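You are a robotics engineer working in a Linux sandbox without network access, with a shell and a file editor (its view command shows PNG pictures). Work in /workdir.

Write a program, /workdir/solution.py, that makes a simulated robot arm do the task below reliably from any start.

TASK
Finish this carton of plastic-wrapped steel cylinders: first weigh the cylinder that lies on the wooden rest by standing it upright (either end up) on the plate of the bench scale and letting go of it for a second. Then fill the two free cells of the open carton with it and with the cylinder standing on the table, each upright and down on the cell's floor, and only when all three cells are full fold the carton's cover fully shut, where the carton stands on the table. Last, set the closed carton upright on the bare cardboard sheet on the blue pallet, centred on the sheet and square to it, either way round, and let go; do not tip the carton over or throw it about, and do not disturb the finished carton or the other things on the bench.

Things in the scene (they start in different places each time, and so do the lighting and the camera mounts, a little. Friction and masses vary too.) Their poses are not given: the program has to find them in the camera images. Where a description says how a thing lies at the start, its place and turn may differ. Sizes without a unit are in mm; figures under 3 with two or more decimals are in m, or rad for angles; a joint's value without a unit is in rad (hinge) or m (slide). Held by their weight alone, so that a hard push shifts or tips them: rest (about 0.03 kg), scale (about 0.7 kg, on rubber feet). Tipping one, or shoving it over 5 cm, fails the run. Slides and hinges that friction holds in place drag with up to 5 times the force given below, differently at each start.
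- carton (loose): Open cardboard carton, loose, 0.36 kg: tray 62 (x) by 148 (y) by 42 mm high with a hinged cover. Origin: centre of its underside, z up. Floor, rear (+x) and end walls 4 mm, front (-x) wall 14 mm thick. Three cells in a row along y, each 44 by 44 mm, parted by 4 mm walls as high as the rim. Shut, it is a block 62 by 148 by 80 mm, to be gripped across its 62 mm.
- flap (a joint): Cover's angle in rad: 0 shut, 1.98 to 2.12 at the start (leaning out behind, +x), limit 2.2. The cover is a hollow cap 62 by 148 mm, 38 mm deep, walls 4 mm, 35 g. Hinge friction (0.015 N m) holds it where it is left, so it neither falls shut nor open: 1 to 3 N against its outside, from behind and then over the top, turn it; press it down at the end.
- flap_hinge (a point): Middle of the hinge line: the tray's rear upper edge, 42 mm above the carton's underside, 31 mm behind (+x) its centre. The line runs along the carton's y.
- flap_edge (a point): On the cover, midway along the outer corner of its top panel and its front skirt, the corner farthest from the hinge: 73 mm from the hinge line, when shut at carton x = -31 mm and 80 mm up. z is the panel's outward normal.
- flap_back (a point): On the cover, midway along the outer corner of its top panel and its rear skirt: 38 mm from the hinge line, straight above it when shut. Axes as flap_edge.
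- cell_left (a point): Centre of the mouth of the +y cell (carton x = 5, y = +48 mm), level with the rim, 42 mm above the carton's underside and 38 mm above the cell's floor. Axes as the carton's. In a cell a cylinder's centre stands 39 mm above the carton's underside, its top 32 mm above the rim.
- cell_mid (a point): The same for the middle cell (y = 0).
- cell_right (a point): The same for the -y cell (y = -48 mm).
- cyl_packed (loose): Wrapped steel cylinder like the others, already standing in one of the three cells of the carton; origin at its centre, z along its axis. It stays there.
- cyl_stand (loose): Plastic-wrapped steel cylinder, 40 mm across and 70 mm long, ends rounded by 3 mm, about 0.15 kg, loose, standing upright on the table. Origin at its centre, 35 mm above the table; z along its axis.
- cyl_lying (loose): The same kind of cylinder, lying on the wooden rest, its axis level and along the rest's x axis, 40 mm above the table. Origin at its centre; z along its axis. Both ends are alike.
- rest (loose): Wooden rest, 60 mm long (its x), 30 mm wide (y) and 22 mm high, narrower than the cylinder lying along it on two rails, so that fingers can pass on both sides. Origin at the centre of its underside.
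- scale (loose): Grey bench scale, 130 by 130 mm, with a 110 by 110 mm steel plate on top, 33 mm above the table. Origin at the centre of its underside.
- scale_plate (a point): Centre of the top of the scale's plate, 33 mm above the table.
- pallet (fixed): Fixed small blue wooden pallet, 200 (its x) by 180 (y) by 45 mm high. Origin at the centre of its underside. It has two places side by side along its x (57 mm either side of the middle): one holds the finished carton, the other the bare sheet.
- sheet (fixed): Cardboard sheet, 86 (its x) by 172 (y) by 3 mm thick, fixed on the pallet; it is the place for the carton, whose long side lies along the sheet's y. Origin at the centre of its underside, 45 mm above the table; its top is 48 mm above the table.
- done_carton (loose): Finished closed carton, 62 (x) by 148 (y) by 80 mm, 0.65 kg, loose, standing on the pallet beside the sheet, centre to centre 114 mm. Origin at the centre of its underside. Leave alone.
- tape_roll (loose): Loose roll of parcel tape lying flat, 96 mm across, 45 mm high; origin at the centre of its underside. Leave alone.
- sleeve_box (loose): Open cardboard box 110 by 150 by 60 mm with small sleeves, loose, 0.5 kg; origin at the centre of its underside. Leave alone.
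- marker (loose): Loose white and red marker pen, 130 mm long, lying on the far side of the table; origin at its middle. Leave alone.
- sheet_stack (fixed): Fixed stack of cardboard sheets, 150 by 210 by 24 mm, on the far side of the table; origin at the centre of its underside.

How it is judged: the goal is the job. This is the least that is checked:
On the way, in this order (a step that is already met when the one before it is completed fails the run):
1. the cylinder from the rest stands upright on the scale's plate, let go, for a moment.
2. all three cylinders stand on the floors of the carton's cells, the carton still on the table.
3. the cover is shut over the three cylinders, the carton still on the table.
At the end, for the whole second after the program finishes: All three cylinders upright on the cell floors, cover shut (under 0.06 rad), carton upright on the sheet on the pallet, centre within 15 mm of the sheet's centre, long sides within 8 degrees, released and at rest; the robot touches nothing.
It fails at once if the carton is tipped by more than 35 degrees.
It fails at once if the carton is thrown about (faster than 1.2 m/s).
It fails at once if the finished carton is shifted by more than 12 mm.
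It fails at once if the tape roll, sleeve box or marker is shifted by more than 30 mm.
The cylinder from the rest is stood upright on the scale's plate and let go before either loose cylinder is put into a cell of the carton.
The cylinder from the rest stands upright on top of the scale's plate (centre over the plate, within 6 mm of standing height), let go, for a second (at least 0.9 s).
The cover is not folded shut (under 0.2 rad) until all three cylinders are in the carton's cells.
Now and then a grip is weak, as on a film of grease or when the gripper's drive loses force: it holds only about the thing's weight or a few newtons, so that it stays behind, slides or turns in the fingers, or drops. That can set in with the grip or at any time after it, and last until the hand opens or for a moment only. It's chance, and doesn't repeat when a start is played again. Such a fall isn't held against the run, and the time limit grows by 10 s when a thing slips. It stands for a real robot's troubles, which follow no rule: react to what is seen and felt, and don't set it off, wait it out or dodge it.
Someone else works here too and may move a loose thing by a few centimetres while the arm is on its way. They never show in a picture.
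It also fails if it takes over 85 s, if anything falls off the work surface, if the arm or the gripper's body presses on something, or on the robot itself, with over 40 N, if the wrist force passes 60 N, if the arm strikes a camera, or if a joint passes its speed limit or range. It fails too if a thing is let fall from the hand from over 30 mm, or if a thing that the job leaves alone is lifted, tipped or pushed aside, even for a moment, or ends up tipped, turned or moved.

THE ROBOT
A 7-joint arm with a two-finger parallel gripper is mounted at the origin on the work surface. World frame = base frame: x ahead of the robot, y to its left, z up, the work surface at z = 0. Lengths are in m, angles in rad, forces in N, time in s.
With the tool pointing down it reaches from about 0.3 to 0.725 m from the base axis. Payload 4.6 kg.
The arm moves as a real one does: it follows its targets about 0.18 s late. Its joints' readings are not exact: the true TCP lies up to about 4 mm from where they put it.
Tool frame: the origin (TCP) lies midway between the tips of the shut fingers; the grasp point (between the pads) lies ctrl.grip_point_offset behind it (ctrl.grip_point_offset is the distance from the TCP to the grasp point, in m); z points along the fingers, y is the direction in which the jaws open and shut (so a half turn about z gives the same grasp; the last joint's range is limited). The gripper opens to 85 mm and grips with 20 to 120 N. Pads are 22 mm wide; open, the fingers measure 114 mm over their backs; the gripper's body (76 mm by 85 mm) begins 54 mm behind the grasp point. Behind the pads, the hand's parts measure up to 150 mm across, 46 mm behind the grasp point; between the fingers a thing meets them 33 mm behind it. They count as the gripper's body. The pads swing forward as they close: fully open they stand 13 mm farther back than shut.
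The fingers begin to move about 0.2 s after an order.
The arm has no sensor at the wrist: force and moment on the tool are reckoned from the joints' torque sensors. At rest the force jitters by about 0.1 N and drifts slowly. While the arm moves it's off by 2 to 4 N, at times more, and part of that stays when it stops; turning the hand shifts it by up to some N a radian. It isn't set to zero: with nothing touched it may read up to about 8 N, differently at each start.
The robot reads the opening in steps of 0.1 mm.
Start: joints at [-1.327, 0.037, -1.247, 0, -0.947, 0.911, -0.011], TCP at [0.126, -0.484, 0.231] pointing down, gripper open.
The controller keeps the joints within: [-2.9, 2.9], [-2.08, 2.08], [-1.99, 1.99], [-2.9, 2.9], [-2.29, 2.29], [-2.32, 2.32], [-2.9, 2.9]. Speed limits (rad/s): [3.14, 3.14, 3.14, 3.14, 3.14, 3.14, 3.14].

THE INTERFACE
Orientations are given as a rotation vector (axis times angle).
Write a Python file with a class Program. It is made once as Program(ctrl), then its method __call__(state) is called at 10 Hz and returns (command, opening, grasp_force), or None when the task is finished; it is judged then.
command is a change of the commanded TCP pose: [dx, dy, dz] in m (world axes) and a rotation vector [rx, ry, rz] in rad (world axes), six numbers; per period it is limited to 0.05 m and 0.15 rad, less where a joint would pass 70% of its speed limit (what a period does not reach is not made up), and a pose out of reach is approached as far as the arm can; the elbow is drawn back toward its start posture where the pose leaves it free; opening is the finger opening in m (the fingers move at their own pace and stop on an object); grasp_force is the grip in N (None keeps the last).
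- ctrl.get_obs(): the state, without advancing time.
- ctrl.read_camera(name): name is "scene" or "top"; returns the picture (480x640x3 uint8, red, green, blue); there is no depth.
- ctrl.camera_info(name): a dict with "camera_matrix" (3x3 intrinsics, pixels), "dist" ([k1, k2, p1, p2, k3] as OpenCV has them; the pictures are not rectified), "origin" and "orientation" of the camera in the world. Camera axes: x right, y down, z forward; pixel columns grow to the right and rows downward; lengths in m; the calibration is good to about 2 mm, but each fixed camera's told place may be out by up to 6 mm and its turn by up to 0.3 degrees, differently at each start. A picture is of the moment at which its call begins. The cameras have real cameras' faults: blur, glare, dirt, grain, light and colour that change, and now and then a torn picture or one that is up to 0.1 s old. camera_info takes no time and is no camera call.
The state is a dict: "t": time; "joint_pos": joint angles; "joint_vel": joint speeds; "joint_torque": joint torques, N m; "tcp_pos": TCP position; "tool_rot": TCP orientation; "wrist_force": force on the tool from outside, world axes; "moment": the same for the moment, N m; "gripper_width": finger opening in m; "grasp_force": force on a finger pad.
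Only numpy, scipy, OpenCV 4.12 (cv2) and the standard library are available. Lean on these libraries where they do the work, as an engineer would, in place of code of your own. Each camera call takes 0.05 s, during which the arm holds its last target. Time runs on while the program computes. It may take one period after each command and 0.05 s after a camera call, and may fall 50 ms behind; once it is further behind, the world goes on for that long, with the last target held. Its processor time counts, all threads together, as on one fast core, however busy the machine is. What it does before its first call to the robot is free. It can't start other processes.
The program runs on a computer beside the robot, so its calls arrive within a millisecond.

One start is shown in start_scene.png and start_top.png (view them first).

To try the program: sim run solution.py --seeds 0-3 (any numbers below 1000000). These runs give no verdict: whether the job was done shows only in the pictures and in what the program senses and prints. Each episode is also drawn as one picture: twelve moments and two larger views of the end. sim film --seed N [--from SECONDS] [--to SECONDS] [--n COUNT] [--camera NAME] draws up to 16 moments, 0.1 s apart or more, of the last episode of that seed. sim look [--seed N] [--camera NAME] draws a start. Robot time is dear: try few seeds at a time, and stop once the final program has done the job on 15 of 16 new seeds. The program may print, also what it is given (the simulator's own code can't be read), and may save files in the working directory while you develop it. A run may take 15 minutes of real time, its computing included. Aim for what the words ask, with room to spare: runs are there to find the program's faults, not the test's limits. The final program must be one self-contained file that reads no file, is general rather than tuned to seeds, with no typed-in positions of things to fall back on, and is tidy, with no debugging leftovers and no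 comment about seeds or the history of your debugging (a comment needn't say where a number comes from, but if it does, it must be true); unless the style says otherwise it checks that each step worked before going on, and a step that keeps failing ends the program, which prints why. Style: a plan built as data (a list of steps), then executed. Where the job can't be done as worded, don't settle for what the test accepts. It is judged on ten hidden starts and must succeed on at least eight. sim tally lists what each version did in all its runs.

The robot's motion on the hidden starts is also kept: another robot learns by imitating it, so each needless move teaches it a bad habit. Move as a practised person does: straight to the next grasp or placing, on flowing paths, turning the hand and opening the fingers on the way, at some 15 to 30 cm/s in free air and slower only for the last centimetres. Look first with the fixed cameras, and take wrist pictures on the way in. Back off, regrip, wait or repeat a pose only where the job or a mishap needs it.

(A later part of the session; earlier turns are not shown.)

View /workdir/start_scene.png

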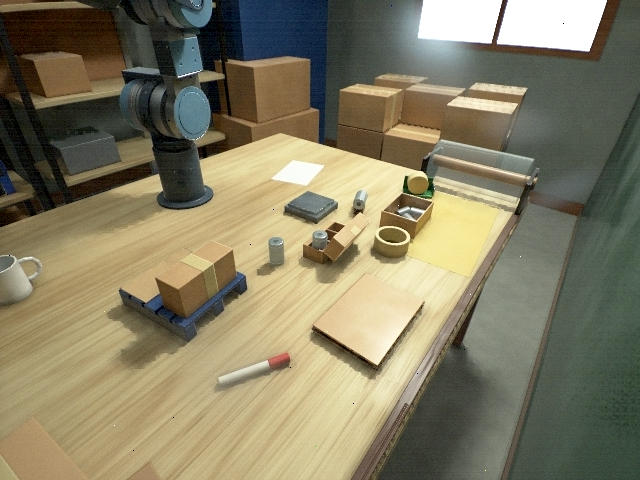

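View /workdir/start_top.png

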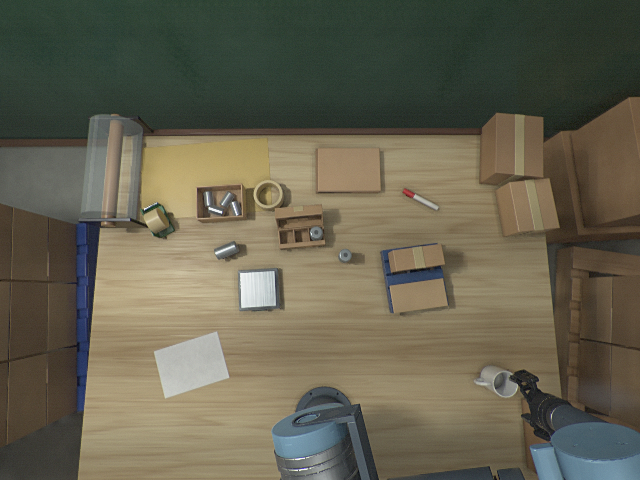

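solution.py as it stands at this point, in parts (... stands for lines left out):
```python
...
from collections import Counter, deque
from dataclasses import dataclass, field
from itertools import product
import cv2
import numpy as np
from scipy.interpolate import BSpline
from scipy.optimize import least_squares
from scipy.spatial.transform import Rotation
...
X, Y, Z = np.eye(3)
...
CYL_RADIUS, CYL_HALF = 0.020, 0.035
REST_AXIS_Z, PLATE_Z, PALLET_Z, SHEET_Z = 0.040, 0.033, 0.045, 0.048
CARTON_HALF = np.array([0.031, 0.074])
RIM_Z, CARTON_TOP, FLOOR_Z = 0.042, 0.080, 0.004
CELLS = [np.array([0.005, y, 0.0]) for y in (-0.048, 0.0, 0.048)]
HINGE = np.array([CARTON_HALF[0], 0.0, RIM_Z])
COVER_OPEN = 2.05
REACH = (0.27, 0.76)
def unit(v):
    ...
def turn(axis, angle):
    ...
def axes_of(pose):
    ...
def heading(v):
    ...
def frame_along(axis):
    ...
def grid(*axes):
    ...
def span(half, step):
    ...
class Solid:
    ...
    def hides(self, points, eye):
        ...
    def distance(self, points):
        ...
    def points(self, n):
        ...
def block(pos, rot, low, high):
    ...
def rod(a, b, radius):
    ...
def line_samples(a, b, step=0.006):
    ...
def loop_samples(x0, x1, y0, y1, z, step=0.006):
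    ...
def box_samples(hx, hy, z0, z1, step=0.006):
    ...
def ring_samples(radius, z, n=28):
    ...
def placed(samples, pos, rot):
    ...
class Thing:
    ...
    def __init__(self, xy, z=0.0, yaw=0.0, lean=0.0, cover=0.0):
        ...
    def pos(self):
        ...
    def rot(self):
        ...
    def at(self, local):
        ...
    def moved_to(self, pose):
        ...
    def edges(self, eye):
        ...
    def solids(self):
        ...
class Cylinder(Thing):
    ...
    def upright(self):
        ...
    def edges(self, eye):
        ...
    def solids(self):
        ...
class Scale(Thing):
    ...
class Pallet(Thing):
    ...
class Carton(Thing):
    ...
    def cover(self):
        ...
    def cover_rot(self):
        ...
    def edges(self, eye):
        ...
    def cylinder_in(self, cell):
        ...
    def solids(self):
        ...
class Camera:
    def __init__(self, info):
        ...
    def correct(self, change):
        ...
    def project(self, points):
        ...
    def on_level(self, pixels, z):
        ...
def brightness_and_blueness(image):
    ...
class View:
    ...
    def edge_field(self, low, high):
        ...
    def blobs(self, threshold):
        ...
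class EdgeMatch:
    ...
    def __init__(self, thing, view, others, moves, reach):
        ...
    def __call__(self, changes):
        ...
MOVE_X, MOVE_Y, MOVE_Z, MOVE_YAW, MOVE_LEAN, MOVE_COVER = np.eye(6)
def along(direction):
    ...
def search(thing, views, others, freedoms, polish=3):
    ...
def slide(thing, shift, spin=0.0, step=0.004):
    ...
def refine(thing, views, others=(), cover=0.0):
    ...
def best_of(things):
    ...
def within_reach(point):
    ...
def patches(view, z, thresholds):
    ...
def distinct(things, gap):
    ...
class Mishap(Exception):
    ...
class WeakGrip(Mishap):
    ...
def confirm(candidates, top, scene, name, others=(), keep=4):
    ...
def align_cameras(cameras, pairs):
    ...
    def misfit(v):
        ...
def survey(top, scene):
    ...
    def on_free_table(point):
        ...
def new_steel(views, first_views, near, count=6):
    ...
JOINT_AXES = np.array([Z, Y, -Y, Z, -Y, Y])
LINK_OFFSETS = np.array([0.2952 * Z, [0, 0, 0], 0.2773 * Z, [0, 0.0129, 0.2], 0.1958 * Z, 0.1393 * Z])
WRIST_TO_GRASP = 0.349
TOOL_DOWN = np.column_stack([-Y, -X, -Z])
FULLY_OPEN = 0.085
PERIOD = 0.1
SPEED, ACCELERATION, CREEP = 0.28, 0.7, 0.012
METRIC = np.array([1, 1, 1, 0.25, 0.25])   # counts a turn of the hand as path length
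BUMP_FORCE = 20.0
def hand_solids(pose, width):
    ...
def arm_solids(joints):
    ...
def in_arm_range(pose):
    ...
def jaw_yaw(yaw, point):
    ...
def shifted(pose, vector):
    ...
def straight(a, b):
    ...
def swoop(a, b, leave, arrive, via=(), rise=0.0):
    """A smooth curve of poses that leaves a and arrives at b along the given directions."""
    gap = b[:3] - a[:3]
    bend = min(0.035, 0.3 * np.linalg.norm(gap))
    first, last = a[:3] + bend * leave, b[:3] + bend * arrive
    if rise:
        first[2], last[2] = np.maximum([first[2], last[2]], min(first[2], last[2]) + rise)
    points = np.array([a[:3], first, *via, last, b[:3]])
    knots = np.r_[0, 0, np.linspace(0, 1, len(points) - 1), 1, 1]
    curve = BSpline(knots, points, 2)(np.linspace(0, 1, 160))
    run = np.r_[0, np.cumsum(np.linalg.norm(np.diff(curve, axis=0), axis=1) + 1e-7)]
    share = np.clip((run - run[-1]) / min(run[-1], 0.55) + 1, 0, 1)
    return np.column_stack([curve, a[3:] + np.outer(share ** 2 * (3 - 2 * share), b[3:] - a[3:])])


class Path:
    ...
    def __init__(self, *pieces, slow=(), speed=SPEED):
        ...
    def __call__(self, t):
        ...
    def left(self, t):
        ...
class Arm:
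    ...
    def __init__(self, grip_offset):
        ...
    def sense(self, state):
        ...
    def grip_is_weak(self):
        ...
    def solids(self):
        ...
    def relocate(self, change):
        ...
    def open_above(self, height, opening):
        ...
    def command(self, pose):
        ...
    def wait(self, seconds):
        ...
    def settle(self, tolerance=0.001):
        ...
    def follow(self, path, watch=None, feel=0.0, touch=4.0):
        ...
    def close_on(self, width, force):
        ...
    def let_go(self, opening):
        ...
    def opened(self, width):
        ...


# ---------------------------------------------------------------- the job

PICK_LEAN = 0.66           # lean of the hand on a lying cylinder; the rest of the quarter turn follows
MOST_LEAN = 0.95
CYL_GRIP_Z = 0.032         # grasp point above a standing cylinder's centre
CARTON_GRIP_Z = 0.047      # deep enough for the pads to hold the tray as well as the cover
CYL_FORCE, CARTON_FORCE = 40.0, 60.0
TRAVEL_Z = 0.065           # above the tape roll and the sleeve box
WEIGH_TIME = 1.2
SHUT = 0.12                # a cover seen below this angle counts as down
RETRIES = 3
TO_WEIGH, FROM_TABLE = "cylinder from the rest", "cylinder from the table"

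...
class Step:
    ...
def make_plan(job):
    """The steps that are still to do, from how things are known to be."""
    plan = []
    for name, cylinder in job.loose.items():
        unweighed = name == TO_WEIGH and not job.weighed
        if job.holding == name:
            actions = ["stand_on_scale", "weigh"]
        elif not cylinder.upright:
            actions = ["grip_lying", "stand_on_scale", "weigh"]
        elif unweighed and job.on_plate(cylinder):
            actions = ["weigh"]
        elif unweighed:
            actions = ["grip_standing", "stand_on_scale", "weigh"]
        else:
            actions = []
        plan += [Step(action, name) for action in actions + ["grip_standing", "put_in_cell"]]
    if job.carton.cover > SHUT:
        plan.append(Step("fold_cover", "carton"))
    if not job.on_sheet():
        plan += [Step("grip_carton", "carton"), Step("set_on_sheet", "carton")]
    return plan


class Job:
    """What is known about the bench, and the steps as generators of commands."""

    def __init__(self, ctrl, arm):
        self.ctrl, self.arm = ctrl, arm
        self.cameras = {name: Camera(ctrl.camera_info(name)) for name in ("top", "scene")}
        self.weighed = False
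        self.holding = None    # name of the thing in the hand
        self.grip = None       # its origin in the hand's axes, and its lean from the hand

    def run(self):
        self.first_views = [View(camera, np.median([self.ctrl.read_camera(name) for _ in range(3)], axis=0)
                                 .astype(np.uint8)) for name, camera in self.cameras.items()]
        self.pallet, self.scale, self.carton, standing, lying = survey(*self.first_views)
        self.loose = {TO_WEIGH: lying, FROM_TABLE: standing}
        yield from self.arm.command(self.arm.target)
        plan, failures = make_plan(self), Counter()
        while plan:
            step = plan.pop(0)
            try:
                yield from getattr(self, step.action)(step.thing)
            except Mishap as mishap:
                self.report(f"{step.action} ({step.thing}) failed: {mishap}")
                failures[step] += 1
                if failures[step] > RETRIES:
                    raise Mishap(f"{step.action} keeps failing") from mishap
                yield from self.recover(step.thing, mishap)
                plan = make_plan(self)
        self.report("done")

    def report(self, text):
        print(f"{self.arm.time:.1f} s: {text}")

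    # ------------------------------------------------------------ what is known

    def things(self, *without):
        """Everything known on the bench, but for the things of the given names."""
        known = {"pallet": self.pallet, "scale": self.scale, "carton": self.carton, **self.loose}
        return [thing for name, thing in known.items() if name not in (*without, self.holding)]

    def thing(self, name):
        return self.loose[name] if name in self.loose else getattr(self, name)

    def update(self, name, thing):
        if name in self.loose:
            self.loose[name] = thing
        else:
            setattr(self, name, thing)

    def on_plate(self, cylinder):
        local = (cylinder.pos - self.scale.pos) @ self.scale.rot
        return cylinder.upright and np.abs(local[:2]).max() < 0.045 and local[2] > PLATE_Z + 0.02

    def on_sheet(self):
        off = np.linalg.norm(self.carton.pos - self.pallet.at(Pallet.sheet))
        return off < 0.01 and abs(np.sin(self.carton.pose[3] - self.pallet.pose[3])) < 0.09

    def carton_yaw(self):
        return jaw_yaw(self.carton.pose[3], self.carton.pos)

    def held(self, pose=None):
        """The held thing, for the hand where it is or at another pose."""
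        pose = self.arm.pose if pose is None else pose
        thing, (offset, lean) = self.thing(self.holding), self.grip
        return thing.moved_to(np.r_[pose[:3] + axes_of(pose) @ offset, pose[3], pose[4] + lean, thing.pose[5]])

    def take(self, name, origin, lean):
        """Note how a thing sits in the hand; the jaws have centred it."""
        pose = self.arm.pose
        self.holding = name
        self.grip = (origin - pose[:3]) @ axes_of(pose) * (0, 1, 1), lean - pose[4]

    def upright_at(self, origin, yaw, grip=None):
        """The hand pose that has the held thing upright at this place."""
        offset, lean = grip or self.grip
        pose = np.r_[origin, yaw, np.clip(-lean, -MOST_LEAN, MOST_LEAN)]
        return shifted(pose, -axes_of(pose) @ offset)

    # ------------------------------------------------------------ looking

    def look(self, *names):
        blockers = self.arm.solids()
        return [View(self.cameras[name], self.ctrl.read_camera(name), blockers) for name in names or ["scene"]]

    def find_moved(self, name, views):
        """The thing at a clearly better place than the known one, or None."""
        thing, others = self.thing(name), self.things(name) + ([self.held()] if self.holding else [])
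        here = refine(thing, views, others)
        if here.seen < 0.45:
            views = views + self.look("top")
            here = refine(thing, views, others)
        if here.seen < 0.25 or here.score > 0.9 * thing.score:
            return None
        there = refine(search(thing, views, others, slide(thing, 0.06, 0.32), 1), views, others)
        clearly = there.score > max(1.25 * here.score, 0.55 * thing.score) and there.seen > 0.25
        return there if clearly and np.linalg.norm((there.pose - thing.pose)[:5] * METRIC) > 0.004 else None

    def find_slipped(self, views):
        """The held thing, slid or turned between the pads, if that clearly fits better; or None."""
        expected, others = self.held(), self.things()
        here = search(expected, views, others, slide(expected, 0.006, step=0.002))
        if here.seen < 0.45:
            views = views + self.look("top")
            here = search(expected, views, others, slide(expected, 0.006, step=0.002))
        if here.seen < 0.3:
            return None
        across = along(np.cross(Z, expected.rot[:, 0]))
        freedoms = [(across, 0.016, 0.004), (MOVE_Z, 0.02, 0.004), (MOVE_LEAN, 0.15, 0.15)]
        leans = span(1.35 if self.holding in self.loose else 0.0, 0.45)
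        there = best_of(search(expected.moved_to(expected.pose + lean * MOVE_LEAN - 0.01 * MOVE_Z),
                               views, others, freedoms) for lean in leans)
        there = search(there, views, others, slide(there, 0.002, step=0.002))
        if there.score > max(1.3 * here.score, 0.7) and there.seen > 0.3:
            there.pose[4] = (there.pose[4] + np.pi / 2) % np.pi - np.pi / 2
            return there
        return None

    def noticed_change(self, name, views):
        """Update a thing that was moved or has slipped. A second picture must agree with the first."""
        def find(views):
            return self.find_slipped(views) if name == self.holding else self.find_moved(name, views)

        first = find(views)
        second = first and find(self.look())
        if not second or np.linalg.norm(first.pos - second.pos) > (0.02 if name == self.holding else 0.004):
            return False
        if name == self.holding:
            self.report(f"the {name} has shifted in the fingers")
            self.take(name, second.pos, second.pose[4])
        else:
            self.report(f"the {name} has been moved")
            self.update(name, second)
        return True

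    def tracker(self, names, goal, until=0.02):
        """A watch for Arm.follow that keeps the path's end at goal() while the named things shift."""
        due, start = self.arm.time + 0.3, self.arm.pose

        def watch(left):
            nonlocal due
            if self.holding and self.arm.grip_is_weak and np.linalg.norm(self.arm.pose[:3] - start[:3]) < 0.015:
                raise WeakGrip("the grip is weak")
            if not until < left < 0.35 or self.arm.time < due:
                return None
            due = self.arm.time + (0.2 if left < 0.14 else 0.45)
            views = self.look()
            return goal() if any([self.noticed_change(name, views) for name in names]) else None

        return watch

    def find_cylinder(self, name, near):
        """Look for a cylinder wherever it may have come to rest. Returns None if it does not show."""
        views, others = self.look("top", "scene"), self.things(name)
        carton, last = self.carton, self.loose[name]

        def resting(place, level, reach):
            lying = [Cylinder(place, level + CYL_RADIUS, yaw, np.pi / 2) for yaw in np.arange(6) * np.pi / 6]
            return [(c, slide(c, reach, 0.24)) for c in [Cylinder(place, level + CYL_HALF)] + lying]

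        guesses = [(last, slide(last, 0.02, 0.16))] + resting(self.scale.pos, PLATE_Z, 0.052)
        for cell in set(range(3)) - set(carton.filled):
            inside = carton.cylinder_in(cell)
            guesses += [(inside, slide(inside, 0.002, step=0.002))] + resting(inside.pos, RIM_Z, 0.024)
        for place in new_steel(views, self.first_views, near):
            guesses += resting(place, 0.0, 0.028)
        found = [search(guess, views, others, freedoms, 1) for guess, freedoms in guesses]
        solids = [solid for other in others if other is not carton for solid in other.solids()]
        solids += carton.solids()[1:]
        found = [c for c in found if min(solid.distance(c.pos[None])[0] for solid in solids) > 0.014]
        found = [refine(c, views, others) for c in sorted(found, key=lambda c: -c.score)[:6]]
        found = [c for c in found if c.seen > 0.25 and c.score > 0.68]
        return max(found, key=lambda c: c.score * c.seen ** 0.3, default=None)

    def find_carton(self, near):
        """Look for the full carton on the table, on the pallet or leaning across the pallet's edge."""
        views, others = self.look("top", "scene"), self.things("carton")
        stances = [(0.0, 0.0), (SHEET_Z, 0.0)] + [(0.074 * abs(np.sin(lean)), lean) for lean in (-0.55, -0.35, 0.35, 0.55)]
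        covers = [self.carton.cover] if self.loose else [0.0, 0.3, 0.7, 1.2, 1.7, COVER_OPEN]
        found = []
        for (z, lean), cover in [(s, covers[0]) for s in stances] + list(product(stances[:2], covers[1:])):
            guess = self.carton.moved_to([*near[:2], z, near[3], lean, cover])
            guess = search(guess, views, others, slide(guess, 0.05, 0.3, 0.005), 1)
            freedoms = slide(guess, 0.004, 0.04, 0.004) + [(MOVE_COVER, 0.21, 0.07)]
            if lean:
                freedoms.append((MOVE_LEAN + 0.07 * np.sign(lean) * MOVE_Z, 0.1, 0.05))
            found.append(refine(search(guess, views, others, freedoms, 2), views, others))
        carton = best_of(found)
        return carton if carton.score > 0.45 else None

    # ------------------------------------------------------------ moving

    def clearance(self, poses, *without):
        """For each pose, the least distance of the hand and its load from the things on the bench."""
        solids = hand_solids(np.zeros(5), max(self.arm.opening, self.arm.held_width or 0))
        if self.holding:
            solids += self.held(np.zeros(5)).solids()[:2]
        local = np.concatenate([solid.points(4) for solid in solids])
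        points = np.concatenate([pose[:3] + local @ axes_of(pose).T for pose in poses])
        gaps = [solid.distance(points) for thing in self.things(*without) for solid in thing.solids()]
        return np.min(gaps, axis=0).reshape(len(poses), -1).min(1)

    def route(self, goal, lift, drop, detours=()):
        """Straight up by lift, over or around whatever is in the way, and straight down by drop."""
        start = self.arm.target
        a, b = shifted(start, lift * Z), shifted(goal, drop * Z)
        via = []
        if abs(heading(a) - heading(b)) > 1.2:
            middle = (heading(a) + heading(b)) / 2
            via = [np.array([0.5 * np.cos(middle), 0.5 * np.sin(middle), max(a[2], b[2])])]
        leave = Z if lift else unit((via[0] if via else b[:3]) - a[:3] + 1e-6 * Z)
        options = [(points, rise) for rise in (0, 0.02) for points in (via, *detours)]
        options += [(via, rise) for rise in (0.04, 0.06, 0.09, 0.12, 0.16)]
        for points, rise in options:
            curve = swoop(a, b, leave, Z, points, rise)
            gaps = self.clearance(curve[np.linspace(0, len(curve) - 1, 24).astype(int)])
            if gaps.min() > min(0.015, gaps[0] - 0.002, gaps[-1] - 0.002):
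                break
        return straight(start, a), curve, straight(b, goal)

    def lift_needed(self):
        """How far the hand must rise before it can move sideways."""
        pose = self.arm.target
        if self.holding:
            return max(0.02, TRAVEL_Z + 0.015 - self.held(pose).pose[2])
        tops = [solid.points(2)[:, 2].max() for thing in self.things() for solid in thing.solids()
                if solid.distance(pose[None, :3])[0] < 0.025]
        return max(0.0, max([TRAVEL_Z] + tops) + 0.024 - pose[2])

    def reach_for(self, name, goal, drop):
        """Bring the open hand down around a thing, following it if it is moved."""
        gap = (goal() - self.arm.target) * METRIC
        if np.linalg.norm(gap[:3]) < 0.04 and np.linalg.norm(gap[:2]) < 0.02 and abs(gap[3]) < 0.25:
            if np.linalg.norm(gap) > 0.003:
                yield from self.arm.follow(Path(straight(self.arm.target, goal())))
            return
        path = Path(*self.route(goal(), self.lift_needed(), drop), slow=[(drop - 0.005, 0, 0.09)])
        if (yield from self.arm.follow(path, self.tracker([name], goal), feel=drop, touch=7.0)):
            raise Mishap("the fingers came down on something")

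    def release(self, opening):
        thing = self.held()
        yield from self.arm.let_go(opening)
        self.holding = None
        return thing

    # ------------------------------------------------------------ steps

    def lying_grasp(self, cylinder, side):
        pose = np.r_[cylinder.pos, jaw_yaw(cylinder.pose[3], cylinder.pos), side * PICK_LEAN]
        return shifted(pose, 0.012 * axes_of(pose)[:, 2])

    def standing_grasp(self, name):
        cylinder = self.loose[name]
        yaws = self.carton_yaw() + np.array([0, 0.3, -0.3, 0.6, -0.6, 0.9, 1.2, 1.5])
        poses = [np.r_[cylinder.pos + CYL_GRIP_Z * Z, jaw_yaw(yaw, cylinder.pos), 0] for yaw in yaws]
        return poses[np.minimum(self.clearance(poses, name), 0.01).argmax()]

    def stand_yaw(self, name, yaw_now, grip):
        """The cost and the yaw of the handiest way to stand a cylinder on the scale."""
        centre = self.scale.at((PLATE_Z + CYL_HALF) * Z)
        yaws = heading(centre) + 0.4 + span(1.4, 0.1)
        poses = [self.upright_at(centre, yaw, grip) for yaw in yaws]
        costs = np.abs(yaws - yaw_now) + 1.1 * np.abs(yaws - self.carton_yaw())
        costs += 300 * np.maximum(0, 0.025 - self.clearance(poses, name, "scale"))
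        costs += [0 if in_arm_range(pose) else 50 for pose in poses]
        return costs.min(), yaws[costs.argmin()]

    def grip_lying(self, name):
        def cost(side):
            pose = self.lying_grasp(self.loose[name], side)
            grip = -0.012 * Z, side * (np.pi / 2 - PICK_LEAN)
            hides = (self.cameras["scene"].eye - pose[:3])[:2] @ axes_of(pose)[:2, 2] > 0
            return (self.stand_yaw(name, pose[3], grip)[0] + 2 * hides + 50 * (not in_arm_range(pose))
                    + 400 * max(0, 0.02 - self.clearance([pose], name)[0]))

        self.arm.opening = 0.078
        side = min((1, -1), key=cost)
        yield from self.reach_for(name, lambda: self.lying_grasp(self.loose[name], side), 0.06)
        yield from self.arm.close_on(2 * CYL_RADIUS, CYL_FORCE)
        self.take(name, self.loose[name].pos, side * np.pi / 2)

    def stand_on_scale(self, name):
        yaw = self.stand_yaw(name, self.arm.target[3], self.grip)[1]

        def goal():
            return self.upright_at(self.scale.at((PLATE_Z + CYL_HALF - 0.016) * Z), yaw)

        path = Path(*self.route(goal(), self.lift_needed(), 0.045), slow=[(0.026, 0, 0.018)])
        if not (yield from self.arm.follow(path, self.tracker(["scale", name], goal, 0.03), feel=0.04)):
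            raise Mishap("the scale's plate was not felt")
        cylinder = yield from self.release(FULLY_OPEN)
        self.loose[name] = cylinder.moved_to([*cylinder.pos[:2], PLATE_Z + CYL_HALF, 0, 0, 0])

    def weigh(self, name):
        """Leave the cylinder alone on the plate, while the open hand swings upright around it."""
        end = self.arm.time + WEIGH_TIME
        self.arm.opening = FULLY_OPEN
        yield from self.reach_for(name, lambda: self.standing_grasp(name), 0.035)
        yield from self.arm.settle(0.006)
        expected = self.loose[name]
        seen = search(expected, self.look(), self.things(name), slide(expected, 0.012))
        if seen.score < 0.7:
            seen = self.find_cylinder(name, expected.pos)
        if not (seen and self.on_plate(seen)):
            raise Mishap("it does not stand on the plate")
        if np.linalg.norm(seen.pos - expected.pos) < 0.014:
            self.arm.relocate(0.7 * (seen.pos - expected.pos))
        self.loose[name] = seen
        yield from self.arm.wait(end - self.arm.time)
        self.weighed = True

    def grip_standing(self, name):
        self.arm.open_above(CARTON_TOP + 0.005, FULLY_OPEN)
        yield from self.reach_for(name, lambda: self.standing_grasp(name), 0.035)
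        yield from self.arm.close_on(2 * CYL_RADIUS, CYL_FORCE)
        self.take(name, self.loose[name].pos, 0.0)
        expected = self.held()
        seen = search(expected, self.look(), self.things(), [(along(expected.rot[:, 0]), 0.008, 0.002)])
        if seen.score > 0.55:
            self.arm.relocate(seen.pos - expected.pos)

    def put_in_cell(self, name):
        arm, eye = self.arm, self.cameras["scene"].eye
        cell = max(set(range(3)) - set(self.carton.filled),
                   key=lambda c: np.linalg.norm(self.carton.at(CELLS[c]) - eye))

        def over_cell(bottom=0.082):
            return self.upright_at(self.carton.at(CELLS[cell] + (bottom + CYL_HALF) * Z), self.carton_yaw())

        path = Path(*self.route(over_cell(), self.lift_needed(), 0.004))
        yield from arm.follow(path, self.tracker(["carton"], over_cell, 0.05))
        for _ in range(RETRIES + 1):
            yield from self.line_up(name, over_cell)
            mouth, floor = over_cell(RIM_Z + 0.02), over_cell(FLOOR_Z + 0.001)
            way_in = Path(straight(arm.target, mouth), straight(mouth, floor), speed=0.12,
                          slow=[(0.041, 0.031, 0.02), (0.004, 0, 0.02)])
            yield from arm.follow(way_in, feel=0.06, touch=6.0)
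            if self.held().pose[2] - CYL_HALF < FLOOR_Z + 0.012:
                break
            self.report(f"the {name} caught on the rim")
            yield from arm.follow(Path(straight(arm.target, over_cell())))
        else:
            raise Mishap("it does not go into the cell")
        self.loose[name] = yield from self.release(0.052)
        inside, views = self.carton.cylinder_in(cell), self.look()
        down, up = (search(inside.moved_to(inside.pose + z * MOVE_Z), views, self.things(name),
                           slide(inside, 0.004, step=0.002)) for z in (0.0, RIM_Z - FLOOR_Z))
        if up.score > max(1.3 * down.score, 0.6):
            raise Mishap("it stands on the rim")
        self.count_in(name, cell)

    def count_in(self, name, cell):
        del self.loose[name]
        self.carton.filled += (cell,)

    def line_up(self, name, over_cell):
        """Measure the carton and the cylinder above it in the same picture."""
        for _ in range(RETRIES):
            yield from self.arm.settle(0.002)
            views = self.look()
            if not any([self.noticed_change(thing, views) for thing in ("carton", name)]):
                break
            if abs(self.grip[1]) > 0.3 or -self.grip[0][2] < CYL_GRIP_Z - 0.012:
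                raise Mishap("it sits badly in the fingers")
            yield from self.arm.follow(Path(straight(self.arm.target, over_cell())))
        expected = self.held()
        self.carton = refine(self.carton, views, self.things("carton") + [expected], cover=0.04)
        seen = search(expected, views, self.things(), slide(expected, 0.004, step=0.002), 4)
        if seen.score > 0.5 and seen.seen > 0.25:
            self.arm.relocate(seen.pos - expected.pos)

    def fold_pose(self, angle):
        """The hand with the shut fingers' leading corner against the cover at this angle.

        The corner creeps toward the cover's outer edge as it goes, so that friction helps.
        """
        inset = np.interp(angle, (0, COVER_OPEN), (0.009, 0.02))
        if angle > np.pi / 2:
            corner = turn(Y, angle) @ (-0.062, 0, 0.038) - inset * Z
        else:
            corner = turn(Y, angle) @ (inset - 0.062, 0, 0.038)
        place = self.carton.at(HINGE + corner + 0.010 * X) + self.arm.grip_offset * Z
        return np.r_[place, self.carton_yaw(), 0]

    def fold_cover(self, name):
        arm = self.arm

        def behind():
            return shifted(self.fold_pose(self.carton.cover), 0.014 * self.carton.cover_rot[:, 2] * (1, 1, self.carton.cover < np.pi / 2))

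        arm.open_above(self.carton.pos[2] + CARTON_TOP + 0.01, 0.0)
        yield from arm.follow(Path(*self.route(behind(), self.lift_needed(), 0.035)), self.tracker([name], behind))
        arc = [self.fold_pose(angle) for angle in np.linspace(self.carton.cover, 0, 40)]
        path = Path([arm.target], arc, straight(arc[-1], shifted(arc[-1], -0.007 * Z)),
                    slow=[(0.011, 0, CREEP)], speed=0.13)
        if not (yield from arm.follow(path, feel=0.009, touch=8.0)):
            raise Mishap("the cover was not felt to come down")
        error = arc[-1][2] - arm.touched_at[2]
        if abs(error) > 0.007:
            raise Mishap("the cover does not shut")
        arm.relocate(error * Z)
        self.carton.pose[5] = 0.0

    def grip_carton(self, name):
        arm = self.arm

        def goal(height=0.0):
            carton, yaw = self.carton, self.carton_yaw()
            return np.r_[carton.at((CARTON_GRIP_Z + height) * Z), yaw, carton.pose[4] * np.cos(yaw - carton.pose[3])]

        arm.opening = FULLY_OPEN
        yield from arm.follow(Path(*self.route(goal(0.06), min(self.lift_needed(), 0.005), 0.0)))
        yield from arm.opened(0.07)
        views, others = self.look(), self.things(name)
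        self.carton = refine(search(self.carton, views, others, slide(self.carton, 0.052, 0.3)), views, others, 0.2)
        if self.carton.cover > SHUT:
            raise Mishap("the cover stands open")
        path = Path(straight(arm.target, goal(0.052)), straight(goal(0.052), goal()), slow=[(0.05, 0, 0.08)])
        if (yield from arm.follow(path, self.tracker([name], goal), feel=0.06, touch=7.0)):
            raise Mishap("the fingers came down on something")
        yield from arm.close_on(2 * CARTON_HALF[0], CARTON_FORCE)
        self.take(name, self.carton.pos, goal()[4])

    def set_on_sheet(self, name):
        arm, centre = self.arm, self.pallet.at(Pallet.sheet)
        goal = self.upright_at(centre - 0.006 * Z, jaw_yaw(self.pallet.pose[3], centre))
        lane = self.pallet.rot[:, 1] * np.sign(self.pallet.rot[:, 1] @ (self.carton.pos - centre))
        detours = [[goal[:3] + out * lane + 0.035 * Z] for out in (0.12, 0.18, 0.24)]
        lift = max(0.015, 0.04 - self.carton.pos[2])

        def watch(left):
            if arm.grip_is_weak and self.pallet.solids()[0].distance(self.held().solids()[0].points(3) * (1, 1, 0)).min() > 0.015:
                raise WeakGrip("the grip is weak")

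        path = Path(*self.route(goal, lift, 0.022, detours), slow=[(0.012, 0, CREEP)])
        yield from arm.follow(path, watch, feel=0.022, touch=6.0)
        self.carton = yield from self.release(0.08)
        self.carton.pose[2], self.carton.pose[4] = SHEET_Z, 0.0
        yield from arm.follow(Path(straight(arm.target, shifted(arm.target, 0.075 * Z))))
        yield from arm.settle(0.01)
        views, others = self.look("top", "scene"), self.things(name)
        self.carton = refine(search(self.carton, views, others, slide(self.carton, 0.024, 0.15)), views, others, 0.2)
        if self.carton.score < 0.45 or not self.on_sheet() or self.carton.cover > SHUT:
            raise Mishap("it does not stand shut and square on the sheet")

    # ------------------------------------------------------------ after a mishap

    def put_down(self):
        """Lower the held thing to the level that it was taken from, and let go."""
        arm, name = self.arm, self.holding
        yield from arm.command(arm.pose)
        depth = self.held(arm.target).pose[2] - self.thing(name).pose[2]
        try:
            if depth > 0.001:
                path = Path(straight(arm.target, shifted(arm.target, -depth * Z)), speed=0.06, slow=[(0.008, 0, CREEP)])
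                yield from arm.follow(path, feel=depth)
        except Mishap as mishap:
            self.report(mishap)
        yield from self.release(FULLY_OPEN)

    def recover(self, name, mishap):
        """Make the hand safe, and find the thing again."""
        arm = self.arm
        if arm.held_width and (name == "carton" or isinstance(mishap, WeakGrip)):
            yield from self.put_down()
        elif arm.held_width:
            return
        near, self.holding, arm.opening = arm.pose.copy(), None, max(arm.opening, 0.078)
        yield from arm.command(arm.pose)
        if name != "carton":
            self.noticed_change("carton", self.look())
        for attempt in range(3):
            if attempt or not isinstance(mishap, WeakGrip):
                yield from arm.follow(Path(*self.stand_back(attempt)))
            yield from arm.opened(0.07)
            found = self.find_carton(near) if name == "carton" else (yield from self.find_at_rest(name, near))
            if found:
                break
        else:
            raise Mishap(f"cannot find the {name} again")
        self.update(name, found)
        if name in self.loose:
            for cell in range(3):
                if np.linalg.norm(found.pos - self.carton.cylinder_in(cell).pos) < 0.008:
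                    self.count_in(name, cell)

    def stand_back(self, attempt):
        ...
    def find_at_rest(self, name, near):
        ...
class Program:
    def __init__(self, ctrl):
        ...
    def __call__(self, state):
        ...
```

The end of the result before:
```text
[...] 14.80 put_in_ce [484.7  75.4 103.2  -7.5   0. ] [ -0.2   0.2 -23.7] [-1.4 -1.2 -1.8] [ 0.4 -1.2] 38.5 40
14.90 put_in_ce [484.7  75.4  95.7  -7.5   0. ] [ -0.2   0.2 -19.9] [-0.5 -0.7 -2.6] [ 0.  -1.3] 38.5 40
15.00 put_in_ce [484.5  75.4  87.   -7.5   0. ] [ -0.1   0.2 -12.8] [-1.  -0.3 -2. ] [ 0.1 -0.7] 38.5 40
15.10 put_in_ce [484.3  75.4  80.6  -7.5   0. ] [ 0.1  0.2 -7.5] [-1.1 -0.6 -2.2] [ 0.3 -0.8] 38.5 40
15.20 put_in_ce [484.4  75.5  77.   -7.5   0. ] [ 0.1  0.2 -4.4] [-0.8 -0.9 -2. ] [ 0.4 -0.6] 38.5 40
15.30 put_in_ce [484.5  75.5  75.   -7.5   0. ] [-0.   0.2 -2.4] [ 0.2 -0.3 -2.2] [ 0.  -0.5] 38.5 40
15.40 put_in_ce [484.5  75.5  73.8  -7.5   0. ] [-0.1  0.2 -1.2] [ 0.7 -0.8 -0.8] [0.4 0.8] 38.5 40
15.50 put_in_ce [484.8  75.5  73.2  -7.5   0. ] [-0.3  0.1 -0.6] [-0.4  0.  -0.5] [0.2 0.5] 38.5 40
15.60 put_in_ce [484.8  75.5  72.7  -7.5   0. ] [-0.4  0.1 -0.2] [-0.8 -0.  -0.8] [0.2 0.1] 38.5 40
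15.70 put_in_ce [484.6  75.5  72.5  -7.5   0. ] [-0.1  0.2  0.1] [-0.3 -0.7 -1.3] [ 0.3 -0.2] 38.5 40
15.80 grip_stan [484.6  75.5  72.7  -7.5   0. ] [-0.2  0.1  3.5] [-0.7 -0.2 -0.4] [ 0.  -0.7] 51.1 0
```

```bash
cd /workdir; python3 - <<'E'
s=open('p2_arm.py').read()
s=s.replace("bend = min(0.035, 0.3","bend = min(0.028, 0.3")
open('p2_arm.py','w').write(s)
s=open('p3_job.py').read()
s=s.replace("CYL_FORCE, CARTON_FORCE = 40.0, 60.0","CYL_FORCE, CARTON_FORCE = 40.0, 62.0\nYIELDING_FORCE = 22.0      # a grip that slides before a collision gets hard")
s=s.replace("CARTON_GRIP_Z = 0.047 ","CARTON_GRIP_Z = 0.0472")
a=s.index("        for _ in range(RETRIES + 1):"); b=s.index("    def count_in")
s=s[:a]+'''        for catches, nudge in enumerate((0.0, 0.0, 0.0035, -0.0035)):
            yield from self.line_up(name, over_cell, height_known=catches > 0)
            aside = nudge * unit((arm.pose[:3] - eye) * (1, 1, 0))
            mouth, floor = (shifted(over_cell(z), aside) for z in (RIM_Z + 0.02, FLOOR_Z - 0.006))
            arm.grip_force = YIELDING_FORCE
            way_in = Path(straight(arm.target, mouth), straight(mouth, floor), speed=0.13,
                          slow=[(0.048, 0.039, 0.022), (0.009, 0, 0.015)])
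            touched = yield from arm.follow(way_in, feel=0.065, touch=7.0)
            bottom = self.held(arm.touched_at if touched else None).pose[2] - CYL_HALF
            print("bottom", touched, round(bottom * 1e3, 1), (arm.free_forces[-1] - arm.free_forces[0]).round(1)) #DBG
            if bottom < FLOOR_Z + 0.012:
                break
            self.report(f"the {name} caught on the rim")
            if bottom > RIM_Z - 0.008:
                self.grip[0][2] += RIM_Z - 0.001 - bottom
            arm.grip_force = CYL_FORCE
            yield from arm.follow(Path(straight(arm.target, over_cell())))
        else:
            raise Mishap("it does not go into the cell")
        self.loose[name] = yield from self.release(0.052)
        if not touched:
            raise Mishap("the cell's floor was not felt")
        self.count_in(name, cell)

'''+s[b:]
s=s.replace('''    def line_up(self, name, over_cell):
        """Measure the carton and the cylinder above it in the same picture."""''','''    def line_up(self, name, over_cell, height_known):
        """Measure the carton and the cylinder above it in the same picture.

        One camera cannot tell higher from farther, so unless the cylinder's height has been
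        felt, an error of that kind is shared between the two.
        """''')
a=s.index("        seen = search(expected, views, self.things(), slide(expected, 0.004, step=0.002), 4)"); b=s.index("    def fold_pose")
s=s[:a]+'''        sight = expected.pos - views[0].camera.eye
        away = unit(sight * (1, 1, 0))
        slope = -sight[2] / (sight @ away)
        seen = search(expected, views, self.things(),
                      [(along(np.cross(Z, away)), 0.006, 0.002), (MOVE_Z, 0.008, 0.002)], 4)
        if seen.score > 0.5 and seen.seen > 0.25:
            error = seen.pos - expected.pos
            farther = error[2] / slope
            if not height_known:
                farther = np.clip(0.35 * farther, -0.002, 0.002)
            print("hover", (error * 1e3).round(1), round(seen.score, 2)) #DBG
            self.arm.relocate(error * (1, 1, 0) + farther * away)
            self.grip[0][2] += error[2] - farther * slope

'''+s[b:]
a=s.index("    def set_on_sheet"); b=s.index("    # ------------------------------------------------------------ after a mishap")
s=s[:a]+'''    def set_on_sheet(self, name):
        arm, centre = self.arm, self.pallet.at(Pallet.sheet)

        def goal():
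            return self.upright_at(centre - 0.006 * Z, jaw_yaw(self.pallet.pose[3], centre))

        def watch(left):
            footprint = self.held().solids()[0].points(4) * (1, 1, 0)
            if arm.grip_is_weak and self.pallet.solids()[0].distance(footprint).min() > 0.025:
                raise WeakGrip("the grip is weak")
            return track(left)

        lane = self.pallet.rot[:, 1] * np.sign(self.pallet.rot[:, 1] @ (self.carton.pos - centre))
        detours = [[goal()[:3] + out * lane + 0.04 * Z] for out in (0.12, 0.18, 0.24)]
        track = self.tracker([name], goal)
        path = Path(*self.route(goal(), max(0.02, 0.04 - self.carton.pos[2]), 0.024, detours),
                    speed=0.22, slow=[(0.024, 0, 0.05), (0.009, 0, CREEP)])
        touched = yield from arm.follow(path, watch, feel=0.024, touch=14.0)
        print("sheet", touched, self.held(arm.touched_at).pose[2].round(4)) #DBG
        carton = yield from self.release(0.08)
        self.carton = carton.moved_to([*carton.pos[:2], SHEET_Z, carton.pose[3], 0, 0])
        yield from arm.follow(Path(straight(arm.target, shifted(arm.target, 0.07 * Z))))
        yield from arm.settle(0.01)
        views, others = self.look("top", "scene"), self.things(name)
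        self.carton = refine(search(self.carton, views, others, slide(self.carton, 0.024, 0.15)), views, others, 0.2)
        print("final", ((self.carton.pos - centre) * 1e3).round(1), np.sin(self.carton.pose[3] - self.pallet.pose[3]).round(3), self.carton.cover.round(3), round(self.carton.score, 2), round(self.carton.seen, 2)) #DBG
        if self.carton.score < 0.4 or not self.on_sheet() or self.carton.cover > SHUT:
            raise Mishap("it does not stand shut and square on the sheet")

'''+s[b:]
s=s.replace('''        yield from arm.command(arm.pose)
        depth =''','''        arm.grip_force = YIELDING_FORCE
        yield from arm.command(arm.pose)
        depth =''')
open('p3_job.py','w').write(s)
E
cat > build.sh <<'E'
cat p1_vision.py p2_arm.py p3_job.py | grep -v '#DBG' > solution.py; cat p1_vision.py p2_arm.py p3_job.py devtail.py > dev.py
E
sh build.sh; time sim run dev.py --seeds 4-11
```

```text
seed 4: ran (34.88 s, 0.62 s of it while the program computed)
  peaks (forces smoothed over 0.04 s; joint_speed as a share of its limit): {'wrist_N': 46.91, 'joint_speed': 0.37}
  printed:
    hover [0.4 0.3 3.3] 1.21
    bottom True 5.2 [-1.2  1.  -0.2]
    hover [0.7 0.6 0.8] 0.94
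    bottom True 4.7 [ 0.4 -0.4  1. ]
    sheet True 0.0483
    final [-0.5 -0.4  0. ] 0.006 0.01 1.03 0.92
    33.5 s: done
    key 374967 0.9:grip_lying 6.5:stand_on_scale 10.8:weigh 12.2:rel[-2.4 -1.1  0. ] 12.2:grip_standing 12.9:rel[ 0.7 -0.   0. ] 12.9:put_in_cell 14.8:rel[-0.9  1.9  0. ] 16.7:grip_standing 19.7:rel[-2.5  0.1  0. ] 19.7:put_in_cell 21.7:rel[0.3 0.9 0. ] 23.6:fold_cover 27.0:rel[0.  0.  0.4] 27.0:grip_carton 29.3:set_on_sheet offset [-4.7  1.8  0.4]
seed 5: stopped at 36.51 s: the force at the wrist passed 60 N (36.51 s, 0.89 s of it while the program computed)
  peaks (forces smoothed over 0.04 s; joint_speed as a share of its limit): {'wrist_N': 63.98, 'joint_speed': 0.56}
  printed:
    hover [-1.7 -1.3  0.4] 1.39
    bottom True 3.7 [-0.3 -0.5 -0.4]
    hover [1.5 1.2 0.1] 1.36
    bottom True 5.1 [ 1.1 -0.5  0.5]
    sheet True 0.048
    final [ 7.8 24.2  0. ] 0.016 0.098 0.98 0.78
    34.6 s: set_on_sheet (carton) failed: it does not stand shut and square on the sheet
seed 6: ran (20.35 s, 2.7 s of it while the program computed)
  peaks (forces smoothed over 0.04 s; joint_speed as a share of its limit): {'wrist_N': 25.6, 'joint_speed': 0.55}
  printed:
    11.9 s: weigh (cylinder from the rest) failed: it does not stand on the plate
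    Giving up: cannot find the cylinder from the rest again
    key 411062 0.9:grip_lying 6.4:stand_on_scale 10.5:weigh 11.9:recover offset [0. 0. 0.]
seed 7: stopped at 35.48 s: the force at the wrist passed 60 N (35.48 s, 1.17 s of it while the program computed)
  peaks (forces smoothed over 0.04 s; joint_speed as a share of its limit): {'wrist_N': 67.02, 'joint_speed': 0.38}
  printed:
    hover [0.5 0.4 1.3] 1.09
    bottom True 4.3 [ 0.5 -0.4 -0.1]
    hover [0.5 0.4 0.6] 1.1
    bottom True 3.9 [ 0.3 -1.3  0.8]
    sheet True 0.048
    final [ 8.7 20.4  0. ] 0.023 -0.008 0.78 0.73
    33.5 s: set_on_sheet (carton) failed: it does not stand shut and square on the sheet
seed 8: ran (1.69 s, 0.09 s of it while the program computed)
  peaks (forces smoothed over 0.04 s; joint_speed as a share of its limit): {'wrist_N': 0.04, 'joint_speed': 0.0}
  printed:
    Giving up: cannot find the scale
    key 403735  offset [0. 0. 0.]
seed 9: ran (34.59 s, 0.49 s of it while the program computed)
  peaks (forces smoothed over 0.04 s; joint_speed as a share of its limit): {'wrist_N': 39.65, 'joint_speed': 0.32}; upsets: ['scale was moved 22 mm at 4.1 s']
  printed:
    7.8 s: the scale has been moved
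    hover [-1.1 -0.7 -0.8] 1.25
    bottom True 3.0 [ 0.2 -0.6  0.5]
    hover [-0.6 -0.4 -1.8] 1.03
    bottom True 3.1 [ 0.2 -0.5  0.6]
    sheet True 0.0481
    final [1. 1. 0.] -0.005 -0.005 1.03 0.94
    33.2 s: done
    key 383673 0.9:grip_lying 6.6:stand_on_scale 10.5:weigh 11.9:rel[2.8 1.8 0. ] 11.9:grip_standing 12.7:rel[0.5 0.  0. ] 12.7:put_in_cell 14.3:rel[-0.8 -1.1  0. ] 16.3:grip_standing 19.3:rel[-0.5 -0.   0. ] 19.3:put_in_cell 21.3:rel[-0.  -1.3  0. ] 23.3:fold_cover 26.7:rel[0.  0.  0.2] 26.7:grip_carton 29.0:set_on_sheet offset [ 2.  -0.7  0.2]
seed 10: ran (37.77 s, 1.32 s of it while the program computed)
  peaks (forces smoothed over 0.04 s; joint_speed as a share of its limit): {'wrist_N': 29.88, 'joint_speed': 0.37}
  printed:
    hover [ 0.2  0.1 -0.8] 1.29
    bottom True 4.4 [-0.   0.8  0.4]
    hover [0.6 0.5 0. ] 1.15
    bottom False -1.4 [0.9 1.  4.1]
    24.0 s: put_in_cell (cylinder from the table) failed: the cell's floor was not felt
    sheet True 0.0484
    final [-1.4  1.9  0. ] -0.002 -0.015 0.78 0.83
    36.4 s: done
    key 410186 0.8:grip_lying 6.5:stand_on_scale 10.6:weigh 12.0:rel[1.7 1.1 0. ] 12.0:grip_standing 12.8:rel[ 2.  -0.2  0. ] 12.8:put_in_cell 14.7:rel[ 0.5 -0.3  0. ] 16.5:grip_standing 19.6:rel[-1.2  0.1  0. ] 19.6:put_in_cell 21.6:rel[0.6 0.5 0. ] 24.0:recover 25.3:fold_cover 29.0:rel[0.  0.  0.5] 29.0:grip_carton 31.4:set_on_sheet offset [3.6 1.2 0.5]
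seed 11: ran (38.2 s, 1.0 s of it while the program computed)
  peaks (forces smoothed over 0.04 s; joint_speed as a share of its limit): {'wrist_N': 37.63, 'joint_speed': 0.52}
  printed:
    hover [0.6 0.4 5. ] 1.29
    bottom True 7.1 [ 0.5 -0.3 -0.2]
    hover [0.8 0.6 2. ] 1.17
    bottom True 5.4 [ 0.7  0.3 -0.4]
    28.5 s: set_on_sheet (carton) failed: the grip is weak
    sheet True 0.0482
    final [-0.5  0.   0. ] 0.002 -0.002 1.02 0.96
    36.8 s: done
    key 380269 0.9:grip_lying 6.0:stand_on_scale 10.1:weigh 11.5:rel[-3.5 -4.2  0. ] 11.5:grip_standing 12.2:rel[ 0.7 -0.2  0. ] 12.2:put_in_cell 14.3:rel[-0.5  2.1  0. ] 16.2:grip_standing 19.0:rel[-2.6  0.8  0. ] 19.0:put_in_cell 20.8:rel[0.1 1.5 0. ] 22.6:fold_cover 26.0:rel[0.  0.  0.1] 26.0:grip_carton 28.3:set_on_sheet 28.5:recover 29.5:grip_carton 32.2:set_on_sheet offset [-5.8 -0.1  0.1]
seed 4 drawn, picture: /workdir/pics/film_49_4.png
seed 5 drawn, picture: /workdir/pics/film_49_5.png
seed 6 drawn, picture: /workdir/pics/film_49_6.png
seed 7 drawn, picture: /workdir/pics/film_49_7.png
seed 9 drawn, picture: /workdir/pics/film_49_9.png
seed 10 drawn, picture: /workdir/pics/film_49_10.png
seed 11 drawn, picture: /workdir/pics/film_49_11.png
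8 run

real	7m11.129s
user	0m0.083s
sys	0m0.029s
```

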